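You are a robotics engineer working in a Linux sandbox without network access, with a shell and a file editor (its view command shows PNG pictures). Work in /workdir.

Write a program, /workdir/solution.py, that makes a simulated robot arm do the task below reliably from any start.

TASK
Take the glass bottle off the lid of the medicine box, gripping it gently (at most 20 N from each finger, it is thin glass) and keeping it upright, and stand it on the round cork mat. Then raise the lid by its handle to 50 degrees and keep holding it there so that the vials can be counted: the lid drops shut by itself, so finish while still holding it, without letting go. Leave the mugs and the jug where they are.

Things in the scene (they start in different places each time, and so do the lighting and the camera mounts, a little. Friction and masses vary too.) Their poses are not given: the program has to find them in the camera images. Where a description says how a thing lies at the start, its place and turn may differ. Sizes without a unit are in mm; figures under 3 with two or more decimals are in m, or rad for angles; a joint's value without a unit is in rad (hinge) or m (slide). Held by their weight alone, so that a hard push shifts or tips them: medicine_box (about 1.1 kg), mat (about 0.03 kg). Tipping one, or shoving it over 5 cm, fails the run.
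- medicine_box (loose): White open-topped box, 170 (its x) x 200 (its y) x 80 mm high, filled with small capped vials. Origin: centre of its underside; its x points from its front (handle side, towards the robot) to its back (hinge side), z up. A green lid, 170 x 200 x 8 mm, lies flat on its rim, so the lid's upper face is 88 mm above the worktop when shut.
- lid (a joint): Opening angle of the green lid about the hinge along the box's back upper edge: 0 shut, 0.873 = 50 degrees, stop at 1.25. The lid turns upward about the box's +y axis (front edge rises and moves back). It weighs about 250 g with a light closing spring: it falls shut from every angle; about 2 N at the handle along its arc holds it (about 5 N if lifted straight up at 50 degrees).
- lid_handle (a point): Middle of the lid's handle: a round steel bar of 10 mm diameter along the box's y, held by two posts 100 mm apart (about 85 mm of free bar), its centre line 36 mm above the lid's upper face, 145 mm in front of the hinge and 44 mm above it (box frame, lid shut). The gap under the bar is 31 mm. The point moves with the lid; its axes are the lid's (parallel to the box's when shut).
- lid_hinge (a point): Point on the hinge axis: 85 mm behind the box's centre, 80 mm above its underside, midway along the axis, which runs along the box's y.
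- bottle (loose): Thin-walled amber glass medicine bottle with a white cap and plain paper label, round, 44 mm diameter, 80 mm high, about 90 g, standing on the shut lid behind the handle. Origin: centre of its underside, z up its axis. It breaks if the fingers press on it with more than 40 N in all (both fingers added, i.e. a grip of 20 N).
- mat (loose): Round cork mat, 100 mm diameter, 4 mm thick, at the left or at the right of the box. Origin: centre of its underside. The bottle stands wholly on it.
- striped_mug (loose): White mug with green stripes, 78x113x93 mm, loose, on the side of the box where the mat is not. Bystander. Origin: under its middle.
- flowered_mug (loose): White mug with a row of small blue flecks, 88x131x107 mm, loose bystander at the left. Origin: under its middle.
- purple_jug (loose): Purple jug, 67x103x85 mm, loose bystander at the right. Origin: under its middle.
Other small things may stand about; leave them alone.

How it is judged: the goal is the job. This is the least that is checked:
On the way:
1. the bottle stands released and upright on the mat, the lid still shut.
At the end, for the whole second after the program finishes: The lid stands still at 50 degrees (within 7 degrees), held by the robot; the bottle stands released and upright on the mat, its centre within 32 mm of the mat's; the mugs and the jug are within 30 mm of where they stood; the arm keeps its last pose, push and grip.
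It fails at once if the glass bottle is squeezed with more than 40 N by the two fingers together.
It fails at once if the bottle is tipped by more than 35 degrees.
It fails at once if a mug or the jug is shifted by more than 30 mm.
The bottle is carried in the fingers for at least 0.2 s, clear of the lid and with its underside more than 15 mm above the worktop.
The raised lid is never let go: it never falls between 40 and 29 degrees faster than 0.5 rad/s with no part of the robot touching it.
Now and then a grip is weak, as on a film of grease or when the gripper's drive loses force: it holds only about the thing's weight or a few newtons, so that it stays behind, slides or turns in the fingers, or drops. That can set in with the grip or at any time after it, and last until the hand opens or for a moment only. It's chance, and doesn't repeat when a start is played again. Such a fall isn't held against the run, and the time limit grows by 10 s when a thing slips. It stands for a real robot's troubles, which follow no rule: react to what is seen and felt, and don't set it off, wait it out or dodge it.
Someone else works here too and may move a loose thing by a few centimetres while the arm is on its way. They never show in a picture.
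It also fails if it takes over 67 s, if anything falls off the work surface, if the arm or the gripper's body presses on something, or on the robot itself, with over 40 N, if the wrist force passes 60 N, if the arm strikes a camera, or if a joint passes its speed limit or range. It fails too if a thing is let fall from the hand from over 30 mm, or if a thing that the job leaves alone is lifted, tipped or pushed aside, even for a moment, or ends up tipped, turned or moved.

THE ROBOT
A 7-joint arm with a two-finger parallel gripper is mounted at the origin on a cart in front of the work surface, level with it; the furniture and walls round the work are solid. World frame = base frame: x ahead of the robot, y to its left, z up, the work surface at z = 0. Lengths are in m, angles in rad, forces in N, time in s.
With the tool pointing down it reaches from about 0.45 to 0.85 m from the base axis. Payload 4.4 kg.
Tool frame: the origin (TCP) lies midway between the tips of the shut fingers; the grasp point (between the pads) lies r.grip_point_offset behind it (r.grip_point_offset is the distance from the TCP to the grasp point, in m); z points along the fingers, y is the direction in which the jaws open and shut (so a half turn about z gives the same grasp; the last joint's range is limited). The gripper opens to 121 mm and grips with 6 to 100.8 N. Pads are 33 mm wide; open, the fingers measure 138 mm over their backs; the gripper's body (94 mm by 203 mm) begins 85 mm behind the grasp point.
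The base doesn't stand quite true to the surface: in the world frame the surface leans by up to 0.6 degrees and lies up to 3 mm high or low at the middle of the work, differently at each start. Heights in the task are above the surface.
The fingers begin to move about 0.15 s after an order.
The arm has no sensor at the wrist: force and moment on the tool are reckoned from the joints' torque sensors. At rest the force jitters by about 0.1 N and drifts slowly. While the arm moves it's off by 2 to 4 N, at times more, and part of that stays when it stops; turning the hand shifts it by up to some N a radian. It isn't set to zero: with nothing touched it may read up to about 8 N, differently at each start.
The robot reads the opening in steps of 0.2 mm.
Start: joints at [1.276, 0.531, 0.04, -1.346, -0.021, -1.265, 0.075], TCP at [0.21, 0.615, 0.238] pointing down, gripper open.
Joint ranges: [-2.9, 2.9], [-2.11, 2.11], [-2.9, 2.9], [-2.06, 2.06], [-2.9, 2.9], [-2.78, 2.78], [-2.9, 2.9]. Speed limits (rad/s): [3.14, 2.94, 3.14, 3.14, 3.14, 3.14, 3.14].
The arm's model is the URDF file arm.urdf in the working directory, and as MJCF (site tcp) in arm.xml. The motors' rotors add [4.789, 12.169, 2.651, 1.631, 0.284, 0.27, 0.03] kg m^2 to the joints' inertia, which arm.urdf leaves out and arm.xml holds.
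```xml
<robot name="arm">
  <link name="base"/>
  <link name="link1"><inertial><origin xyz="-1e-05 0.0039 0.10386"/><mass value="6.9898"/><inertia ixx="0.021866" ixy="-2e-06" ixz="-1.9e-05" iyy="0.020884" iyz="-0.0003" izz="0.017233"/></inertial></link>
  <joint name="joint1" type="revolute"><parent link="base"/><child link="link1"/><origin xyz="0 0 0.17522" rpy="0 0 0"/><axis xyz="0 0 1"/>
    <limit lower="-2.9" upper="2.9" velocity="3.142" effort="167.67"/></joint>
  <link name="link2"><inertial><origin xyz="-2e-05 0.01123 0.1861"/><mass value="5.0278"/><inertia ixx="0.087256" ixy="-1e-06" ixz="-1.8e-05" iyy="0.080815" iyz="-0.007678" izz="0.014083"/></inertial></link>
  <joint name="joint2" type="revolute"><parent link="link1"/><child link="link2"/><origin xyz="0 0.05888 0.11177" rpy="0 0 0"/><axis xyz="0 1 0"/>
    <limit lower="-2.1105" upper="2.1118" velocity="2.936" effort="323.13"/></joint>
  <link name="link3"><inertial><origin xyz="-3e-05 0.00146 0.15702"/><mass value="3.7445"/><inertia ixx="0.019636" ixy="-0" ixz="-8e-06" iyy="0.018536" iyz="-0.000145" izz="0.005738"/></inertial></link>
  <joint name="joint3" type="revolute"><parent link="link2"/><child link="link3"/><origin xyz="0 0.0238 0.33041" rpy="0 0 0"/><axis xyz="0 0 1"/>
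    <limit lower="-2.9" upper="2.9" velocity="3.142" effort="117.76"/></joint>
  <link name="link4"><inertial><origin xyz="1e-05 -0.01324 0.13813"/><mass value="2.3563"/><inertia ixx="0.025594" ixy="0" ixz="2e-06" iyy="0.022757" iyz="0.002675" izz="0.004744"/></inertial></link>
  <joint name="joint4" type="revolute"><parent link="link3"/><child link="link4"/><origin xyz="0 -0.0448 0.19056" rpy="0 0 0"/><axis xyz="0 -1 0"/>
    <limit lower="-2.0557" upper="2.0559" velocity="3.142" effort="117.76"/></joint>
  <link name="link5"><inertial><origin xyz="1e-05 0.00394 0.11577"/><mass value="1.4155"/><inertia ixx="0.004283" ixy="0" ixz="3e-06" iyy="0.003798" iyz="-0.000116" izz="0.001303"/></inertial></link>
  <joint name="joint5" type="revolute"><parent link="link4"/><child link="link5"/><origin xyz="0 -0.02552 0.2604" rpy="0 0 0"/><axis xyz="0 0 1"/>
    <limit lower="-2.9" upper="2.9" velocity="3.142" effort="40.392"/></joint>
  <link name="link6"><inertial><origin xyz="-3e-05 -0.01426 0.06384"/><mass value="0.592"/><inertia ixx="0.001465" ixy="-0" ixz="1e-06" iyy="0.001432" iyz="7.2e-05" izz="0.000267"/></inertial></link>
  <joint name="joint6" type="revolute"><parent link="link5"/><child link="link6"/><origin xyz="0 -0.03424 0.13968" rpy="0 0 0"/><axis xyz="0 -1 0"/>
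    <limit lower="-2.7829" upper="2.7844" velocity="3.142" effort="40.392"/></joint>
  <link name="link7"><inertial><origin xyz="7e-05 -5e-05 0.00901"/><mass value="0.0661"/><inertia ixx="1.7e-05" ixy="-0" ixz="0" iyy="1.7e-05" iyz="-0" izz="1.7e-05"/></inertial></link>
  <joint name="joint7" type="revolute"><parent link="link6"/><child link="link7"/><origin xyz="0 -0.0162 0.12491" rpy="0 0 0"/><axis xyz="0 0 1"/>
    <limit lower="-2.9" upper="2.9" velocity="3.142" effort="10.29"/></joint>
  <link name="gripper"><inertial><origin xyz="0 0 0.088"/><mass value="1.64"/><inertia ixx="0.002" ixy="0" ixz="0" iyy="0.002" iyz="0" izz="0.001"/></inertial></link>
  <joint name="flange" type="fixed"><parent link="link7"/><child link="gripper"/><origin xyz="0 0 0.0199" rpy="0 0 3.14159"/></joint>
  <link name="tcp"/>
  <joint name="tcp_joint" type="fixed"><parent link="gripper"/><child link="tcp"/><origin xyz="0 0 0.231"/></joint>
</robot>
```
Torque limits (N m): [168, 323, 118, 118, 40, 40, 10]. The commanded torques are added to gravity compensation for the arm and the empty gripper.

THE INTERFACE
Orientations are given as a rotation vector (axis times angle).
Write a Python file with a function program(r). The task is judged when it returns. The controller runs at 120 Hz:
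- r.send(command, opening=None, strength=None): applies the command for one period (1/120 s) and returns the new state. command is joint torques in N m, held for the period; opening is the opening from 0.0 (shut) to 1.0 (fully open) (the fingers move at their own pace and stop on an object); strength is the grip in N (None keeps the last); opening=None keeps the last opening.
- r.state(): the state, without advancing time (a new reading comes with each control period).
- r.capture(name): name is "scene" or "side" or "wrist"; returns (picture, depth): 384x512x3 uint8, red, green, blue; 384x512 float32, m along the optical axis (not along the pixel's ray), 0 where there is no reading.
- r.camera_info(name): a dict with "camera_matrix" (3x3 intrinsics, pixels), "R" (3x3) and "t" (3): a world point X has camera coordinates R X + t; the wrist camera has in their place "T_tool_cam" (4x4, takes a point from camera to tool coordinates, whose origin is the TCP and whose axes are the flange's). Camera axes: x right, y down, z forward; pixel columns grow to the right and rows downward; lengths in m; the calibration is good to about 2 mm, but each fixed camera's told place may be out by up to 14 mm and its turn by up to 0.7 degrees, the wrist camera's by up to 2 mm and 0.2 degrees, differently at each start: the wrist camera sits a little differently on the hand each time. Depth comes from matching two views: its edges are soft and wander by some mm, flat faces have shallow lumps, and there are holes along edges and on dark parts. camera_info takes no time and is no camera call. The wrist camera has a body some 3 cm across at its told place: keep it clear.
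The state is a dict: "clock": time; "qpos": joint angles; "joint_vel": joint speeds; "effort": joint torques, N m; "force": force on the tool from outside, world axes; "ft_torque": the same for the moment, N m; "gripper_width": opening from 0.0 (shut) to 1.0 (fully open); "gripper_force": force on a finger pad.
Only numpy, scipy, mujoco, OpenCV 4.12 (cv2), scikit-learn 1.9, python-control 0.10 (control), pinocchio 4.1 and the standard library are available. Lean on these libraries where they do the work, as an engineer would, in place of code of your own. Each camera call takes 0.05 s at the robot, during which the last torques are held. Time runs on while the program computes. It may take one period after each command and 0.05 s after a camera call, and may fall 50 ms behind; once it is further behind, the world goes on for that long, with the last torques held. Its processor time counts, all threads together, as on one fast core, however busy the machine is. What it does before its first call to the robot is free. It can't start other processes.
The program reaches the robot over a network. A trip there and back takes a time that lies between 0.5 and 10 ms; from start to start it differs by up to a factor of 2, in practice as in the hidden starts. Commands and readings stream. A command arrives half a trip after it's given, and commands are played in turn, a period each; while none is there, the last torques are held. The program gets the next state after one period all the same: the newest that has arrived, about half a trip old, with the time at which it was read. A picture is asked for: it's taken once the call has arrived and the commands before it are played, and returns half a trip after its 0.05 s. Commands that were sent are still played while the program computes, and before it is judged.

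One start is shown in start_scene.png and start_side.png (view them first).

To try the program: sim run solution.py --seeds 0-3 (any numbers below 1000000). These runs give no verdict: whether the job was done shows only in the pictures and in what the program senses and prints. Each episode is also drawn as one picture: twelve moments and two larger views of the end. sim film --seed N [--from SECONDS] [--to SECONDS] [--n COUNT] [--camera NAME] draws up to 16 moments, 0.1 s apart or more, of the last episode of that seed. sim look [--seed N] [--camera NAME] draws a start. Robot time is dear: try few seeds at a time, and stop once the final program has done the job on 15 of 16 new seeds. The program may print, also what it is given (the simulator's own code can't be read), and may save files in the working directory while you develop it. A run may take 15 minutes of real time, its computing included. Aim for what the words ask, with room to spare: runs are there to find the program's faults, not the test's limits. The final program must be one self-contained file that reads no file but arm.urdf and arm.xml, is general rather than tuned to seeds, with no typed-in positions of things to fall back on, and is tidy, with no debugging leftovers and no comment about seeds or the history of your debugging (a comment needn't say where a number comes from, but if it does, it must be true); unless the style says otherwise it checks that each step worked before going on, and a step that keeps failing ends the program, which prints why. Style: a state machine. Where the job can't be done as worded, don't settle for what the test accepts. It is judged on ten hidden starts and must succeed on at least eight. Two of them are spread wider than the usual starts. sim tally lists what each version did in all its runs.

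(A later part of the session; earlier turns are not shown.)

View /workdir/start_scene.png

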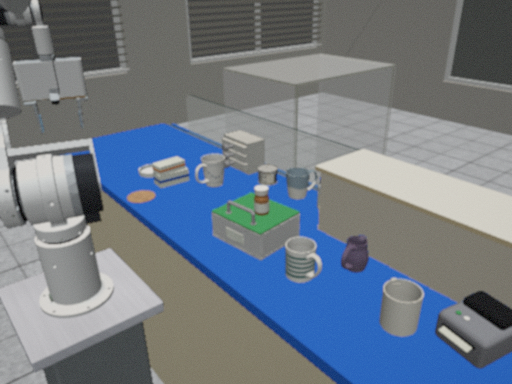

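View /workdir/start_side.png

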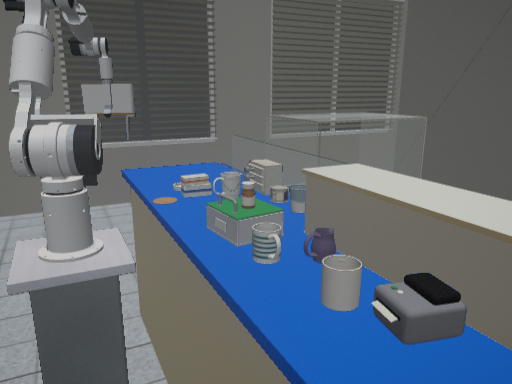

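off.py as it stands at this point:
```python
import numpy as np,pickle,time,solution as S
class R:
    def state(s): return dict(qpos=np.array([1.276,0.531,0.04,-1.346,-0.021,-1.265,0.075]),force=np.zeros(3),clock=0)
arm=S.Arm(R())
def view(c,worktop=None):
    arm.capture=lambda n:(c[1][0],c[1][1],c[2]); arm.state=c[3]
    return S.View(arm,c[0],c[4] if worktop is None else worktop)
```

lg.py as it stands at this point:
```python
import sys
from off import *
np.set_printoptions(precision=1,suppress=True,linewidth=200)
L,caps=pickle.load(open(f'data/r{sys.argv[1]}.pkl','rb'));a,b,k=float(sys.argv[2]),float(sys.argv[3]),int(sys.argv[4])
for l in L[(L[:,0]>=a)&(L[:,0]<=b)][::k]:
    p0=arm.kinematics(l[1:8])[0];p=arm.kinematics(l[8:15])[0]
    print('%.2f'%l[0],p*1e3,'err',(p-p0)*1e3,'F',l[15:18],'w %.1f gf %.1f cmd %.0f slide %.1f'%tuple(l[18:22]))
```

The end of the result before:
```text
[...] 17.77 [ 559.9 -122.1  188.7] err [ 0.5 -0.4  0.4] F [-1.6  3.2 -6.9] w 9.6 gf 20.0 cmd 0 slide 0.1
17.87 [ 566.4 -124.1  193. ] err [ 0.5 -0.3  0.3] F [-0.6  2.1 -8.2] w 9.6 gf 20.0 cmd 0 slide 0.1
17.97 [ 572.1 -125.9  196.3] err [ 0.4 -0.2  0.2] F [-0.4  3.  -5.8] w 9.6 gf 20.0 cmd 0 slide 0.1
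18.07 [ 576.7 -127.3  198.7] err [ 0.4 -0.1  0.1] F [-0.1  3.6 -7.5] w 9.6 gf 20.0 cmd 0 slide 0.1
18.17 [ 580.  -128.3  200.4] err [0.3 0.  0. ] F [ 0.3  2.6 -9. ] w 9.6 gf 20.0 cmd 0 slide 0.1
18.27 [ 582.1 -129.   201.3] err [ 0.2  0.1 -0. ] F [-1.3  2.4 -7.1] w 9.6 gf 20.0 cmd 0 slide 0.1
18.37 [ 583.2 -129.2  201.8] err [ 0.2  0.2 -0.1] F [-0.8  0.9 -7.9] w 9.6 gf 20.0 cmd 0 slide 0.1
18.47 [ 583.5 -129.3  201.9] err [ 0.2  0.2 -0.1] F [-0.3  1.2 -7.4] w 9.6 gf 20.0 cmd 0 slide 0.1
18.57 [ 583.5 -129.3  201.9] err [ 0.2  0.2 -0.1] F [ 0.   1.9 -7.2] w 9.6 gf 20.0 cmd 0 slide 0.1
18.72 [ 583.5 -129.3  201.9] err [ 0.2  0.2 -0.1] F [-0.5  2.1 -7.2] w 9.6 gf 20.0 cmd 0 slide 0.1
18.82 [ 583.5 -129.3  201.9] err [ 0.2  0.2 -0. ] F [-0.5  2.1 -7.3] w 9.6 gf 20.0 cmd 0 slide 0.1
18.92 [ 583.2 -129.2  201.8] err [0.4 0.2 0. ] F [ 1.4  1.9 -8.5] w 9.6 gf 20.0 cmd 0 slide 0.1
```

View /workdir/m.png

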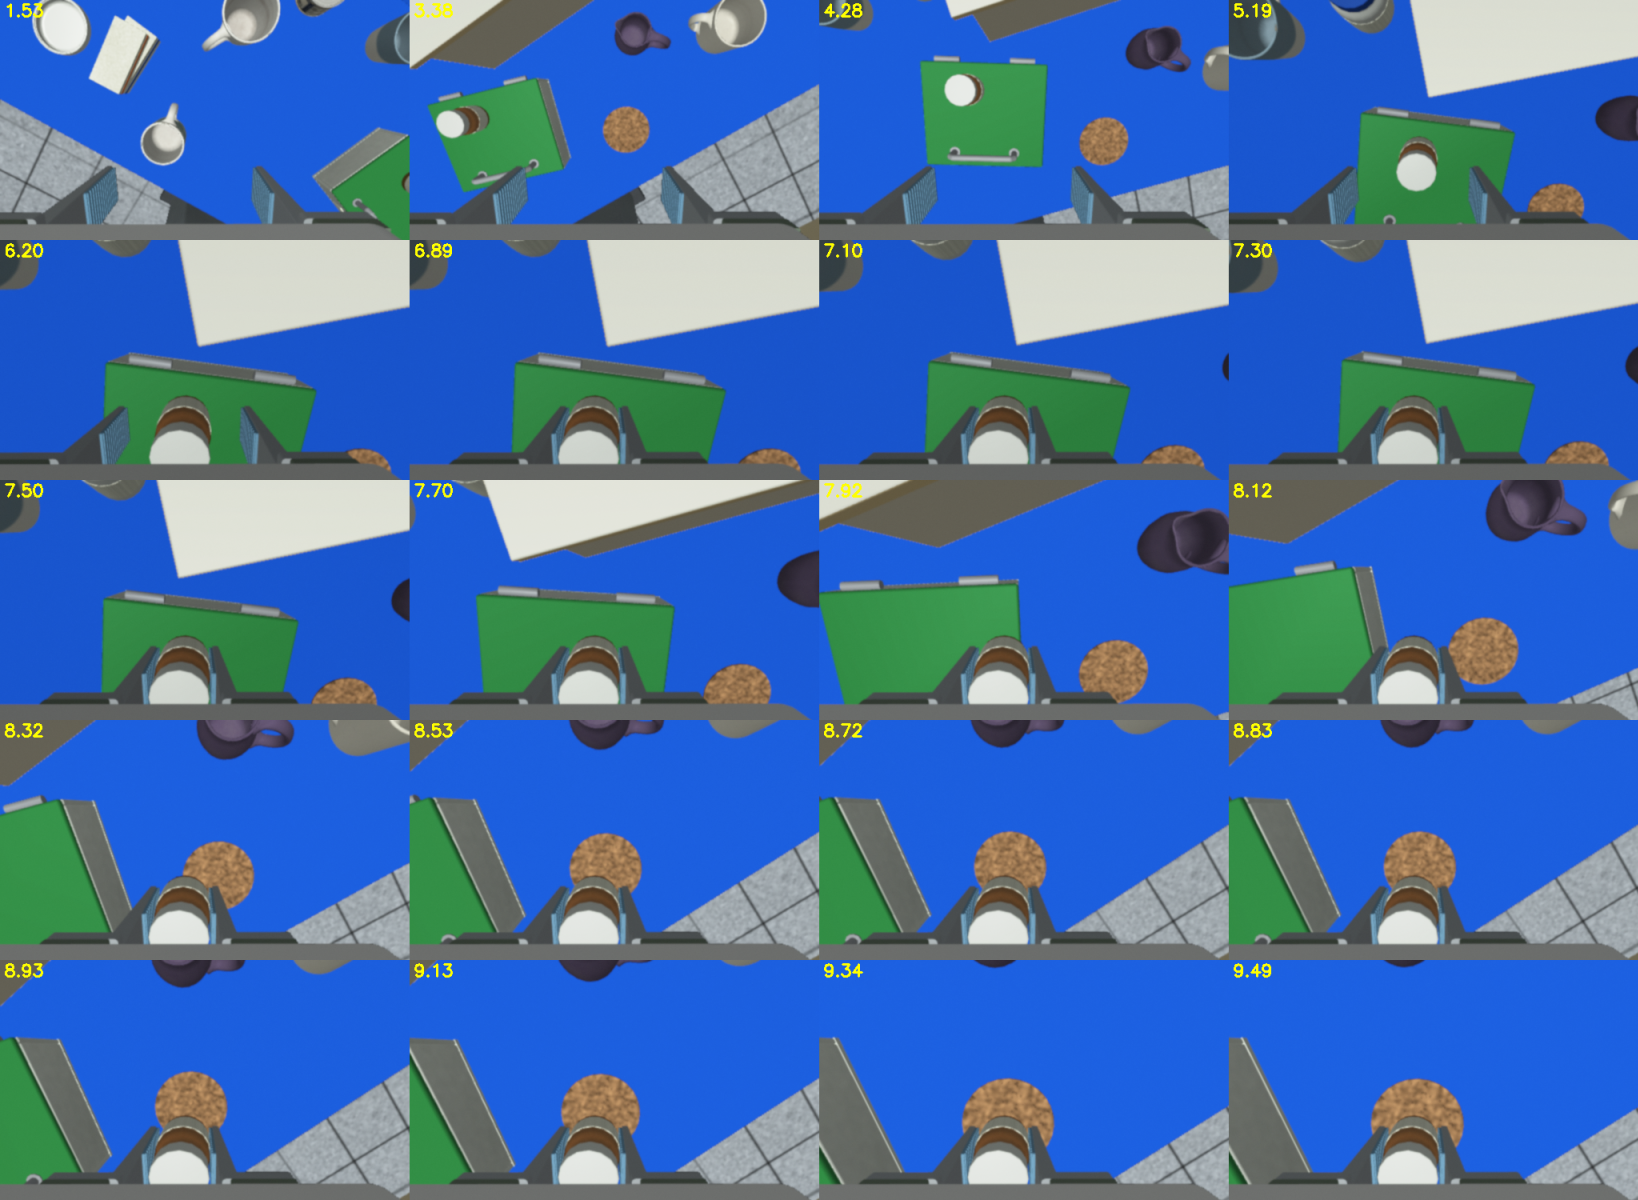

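```bash
cd /workdir; cat > an2.py <<'E'
from off import *
import cv2,sys
L,caps=pickle.load(open('data/r7232.pkl','rb'))
im=np.full((900,1300,3),255,np.uint8)
for c in caps:
    t=c[3]['clock']
    if t<13: continue
    v=view(c);box=S.Box(*c[5]);b=v.box(box);a=v.lid_angle(box)
    print('%.1f'%t,b and np.r_[b.xy*1e3,np.degrees(b.yaw)].round(1),a and np.degrees(a).round(1))
    if 18<t<19 or 14.8<t<17:
        k=v.valid&(v.height>0.05);P=v.points[k];l=S.in_box_frame(box,P[:,:2]);h=v.height[k];g=v.greenness[k]>0.1
        for (x,y),z,gg in zip(l,h,g):
            if 0.02<abs(y)<0.09: cv2.circle(im,(int(650+x*4500),int(900-(z-0.06)*4500)),0,(0,150,0) if gg else (0,0,200))
for an in (0,10,50):
    Rm=S.Rotation.from_euler('y',an,degrees=True);px=lambda p:(lambda w:(int(650+w[0]*4500),int(900-(w[2]-0.06)*4500)))(S.HINGE+Rm.apply(p))
    cv2.line(im,px([0,0,.008]),px([-.17,0,.008]),(255,0,0));cv2.circle(im,px(S.HINGE_TO_BAR),22,(255,0,0))
cv2.imwrite('m.png',im)
E
python3 an2.py; python3 lg.py 7232 20.6 21.8 6
```

View /workdir/m.png

```text
13.4 [ 558.8 -121.3  -18.3] -0.1
14.1 [ 559.  -121.5  -18.1] -0.1
15.0 [ 559.1 -121.6  -18.1] -0.1
16.5 [ 559.6 -121.1  -18.2] 9.4
18.7 None 46.0
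22.9 [ 561.1 -122.3  -18.1] -0.1
23.6 [ 561.3 -122.2  -17.9] -0.1
24.4 [ 561.6 -121.8  -18. ] -0.1
26.2 [ 561.9 -121.6  -18.1] 9.5
28.4 None 46.1
29.0 None 46.1
30.1 None 49.4
34.4 [ 563.7 -122.1  -18.1] -0.1
35.1 [ 563.9 -122.3  -18. ] -0.0
36.0 [ 564.  -122.3  -18. ] -0.1
37.5 [ 564.4 -122.   -18.1] 9.4
39.7 None 46.1
40.2 None 46.0
44.4 [ 566.1 -122.7  -18.1] -0.1
45.1 [ 566.1 -123.2  -17.9] -0.0
46.0 [ 566.4 -123.1  -17.9] -0.0
47.7 [ 566.9 -122.6  -17.9] 9.5
49.9 None 46.2
50.5 None 46.2
20.60 [ 506.3 -104.5  118.8] err [ 0.1 -0.3 -0.3] F [ 3.7  2.8 -4.5] w 9.6 gf 20.0 cmd 0 slide 0.1
20.65 [ 505.4 -104.2  116.4] err [ 0.1 -0.3 -0.2] F [ 4.4  1.9 -5.4] w 9.6 gf 20.0 cmd 0 slide 0.1
20.70 [ 504.7 -104.   114.4] err [ 0.1 -0.3 -0.2] F [ 3.7  2.6 -2.2] w 9.6 gf 20.0 cmd 0 slide 0.1
20.75 [ 504.3 -103.9  112.9] err [ 0.3 -0.4  0.1] F [2.4 3.1 4.1] w 9.6 gf 20.0 cmd 0 slide 0.1
20.80 [ 504.  -103.8  111.8] err [ 0.6 -0.4  0.6] F [2.2 2.8 5.6] w 9.6 gf 20.0 cmd 0 slide 0.1
20.85 [ 503.8 -103.7  110.9] err [ 0.8 -0.5  1. ] F [2.7 2.6 9. ] w 9.6 gf 20.0 cmd 0 slide 0.1
20.90 [ 503.6 -103.6  110.2] err [ 0.9 -0.5  1.4] F [1.8 2.7 9.7] w 9.6 gf 20.0 cmd 0 slide 0.1
20.95 [ 503.5 -103.6  109.6] err [ 1.  -0.6  1.6] F [ 2.5  3.4 11.3] w 9.6 gf 20.0 cmd 0 slide 0.1
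21.00 [ 503.4 -103.6  109.3] err [ 1.1 -0.6  1.7] F [ 1.8  3.5 12.4] w 9.6 gf 20.0 cmd 0 slide 0.1
21.05 [ 503.4 -103.6  109.3] err [ 1.1 -0.6  1.7] F [ 1.7  3.3 13. ] w 9.6 gf 20.0 cmd 60 slide 0.1
21.10 [ 503.4 -103.6  109.3] err [ 1.1 -0.6  1.7] F [ 2.7  3.2 13. ] w 9.6 gf 20.0 cmd 60 slide 0.1
21.15 [ 503.4 -103.6  109.2] err [ 1.1 -0.6  1.6] F [ 3.2  3.1 13.1] w 9.6 gf 20.0 cmd 60 slide 0.1
21.20 [ 503.  -103.5  108.6] err [ 0.7 -0.5  1. ] F [ 2.   2.9 -2.2] w 13.1 gf 0.0 cmd 60 slide 0.1
21.25 [ 500.9 -103.2  107.4] err [-1.4 -0.2 -0.2] F [ 0.9  2.5 -3.5] w 19.7 gf 0.0 cmd 60 slide 0.1
21.30 [ 499.2 -103.   106.4] err [-3.1 -0.  -1.2] F [-0.4  3.6 -4.6] w 27.5 gf 0.0 cmd 60 slide 0.1
21.35 [ 498.5 -102.9  106. ] err [-3.8  0.1 -1.6] F [-0.   2.9 -3. ] w 35.4 gf 0.0 cmd 60 slide 0.1
21.40 [ 498.5 -102.8  106. ] err [-3.8  0.2 -1.6] F [ 1.4  2.9 -2.5] w 43.7 gf 0.0 cmd 60 slide 0.1
21.45 [ 498.5 -102.8  106. ] err [-3.8  0.2 -1.6] F [ 0.9  3.3 -3. ] w 51.9 gf 0.0 cmd 60 slide 0.1
21.50 [ 498.7 -102.8  106. ] err [-3.6  0.2 -1.6] F [ 1.3  3.3 -3.3] w 57.0 gf 0.0 cmd 60 slide 0.1
21.55 [ 499.  -102.8  106. ] err [-3.3  0.2 -1.6] F [ 1.6  3.2 -4. ] w 58.9 gf 0.0 cmd 60 slide 0.1
21.60 [ 499.4 -102.9  106. ] err [-2.9  0.1 -1.6] F [ 1.7  2.6 -4.3] w 59.6 gf 0.0 cmd 60 slide 0.1
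21.65 [ 499.9 -102.9  106.1] err [-2.4  0.1 -1.5] F [ 1.6  2.8 -4.3] w 59.9 gf 0.0 cmd 60 slide 0.1
21.70 [ 500.3 -103.   106.3] err [-2.   0.  -1.3] F [ 1.1  2.6 -4.3] w 59.9 gf 0.0 cmd 60 slide 0.1
21.75 [ 500.8 -103.   106.6] err [-1.5 -0.  -1.1] F [ 1.2  4.3 -5.5] w 60.1 gf 0.0 cmd 90 slide 0.1
21.80 [ 502.  -103.2  108.8] err [-0.3 -0.2 -0.3] F [ 1.6  2.5 -6.8] w 60.1 gf 0.0 cmd 90 slide 0.1
```

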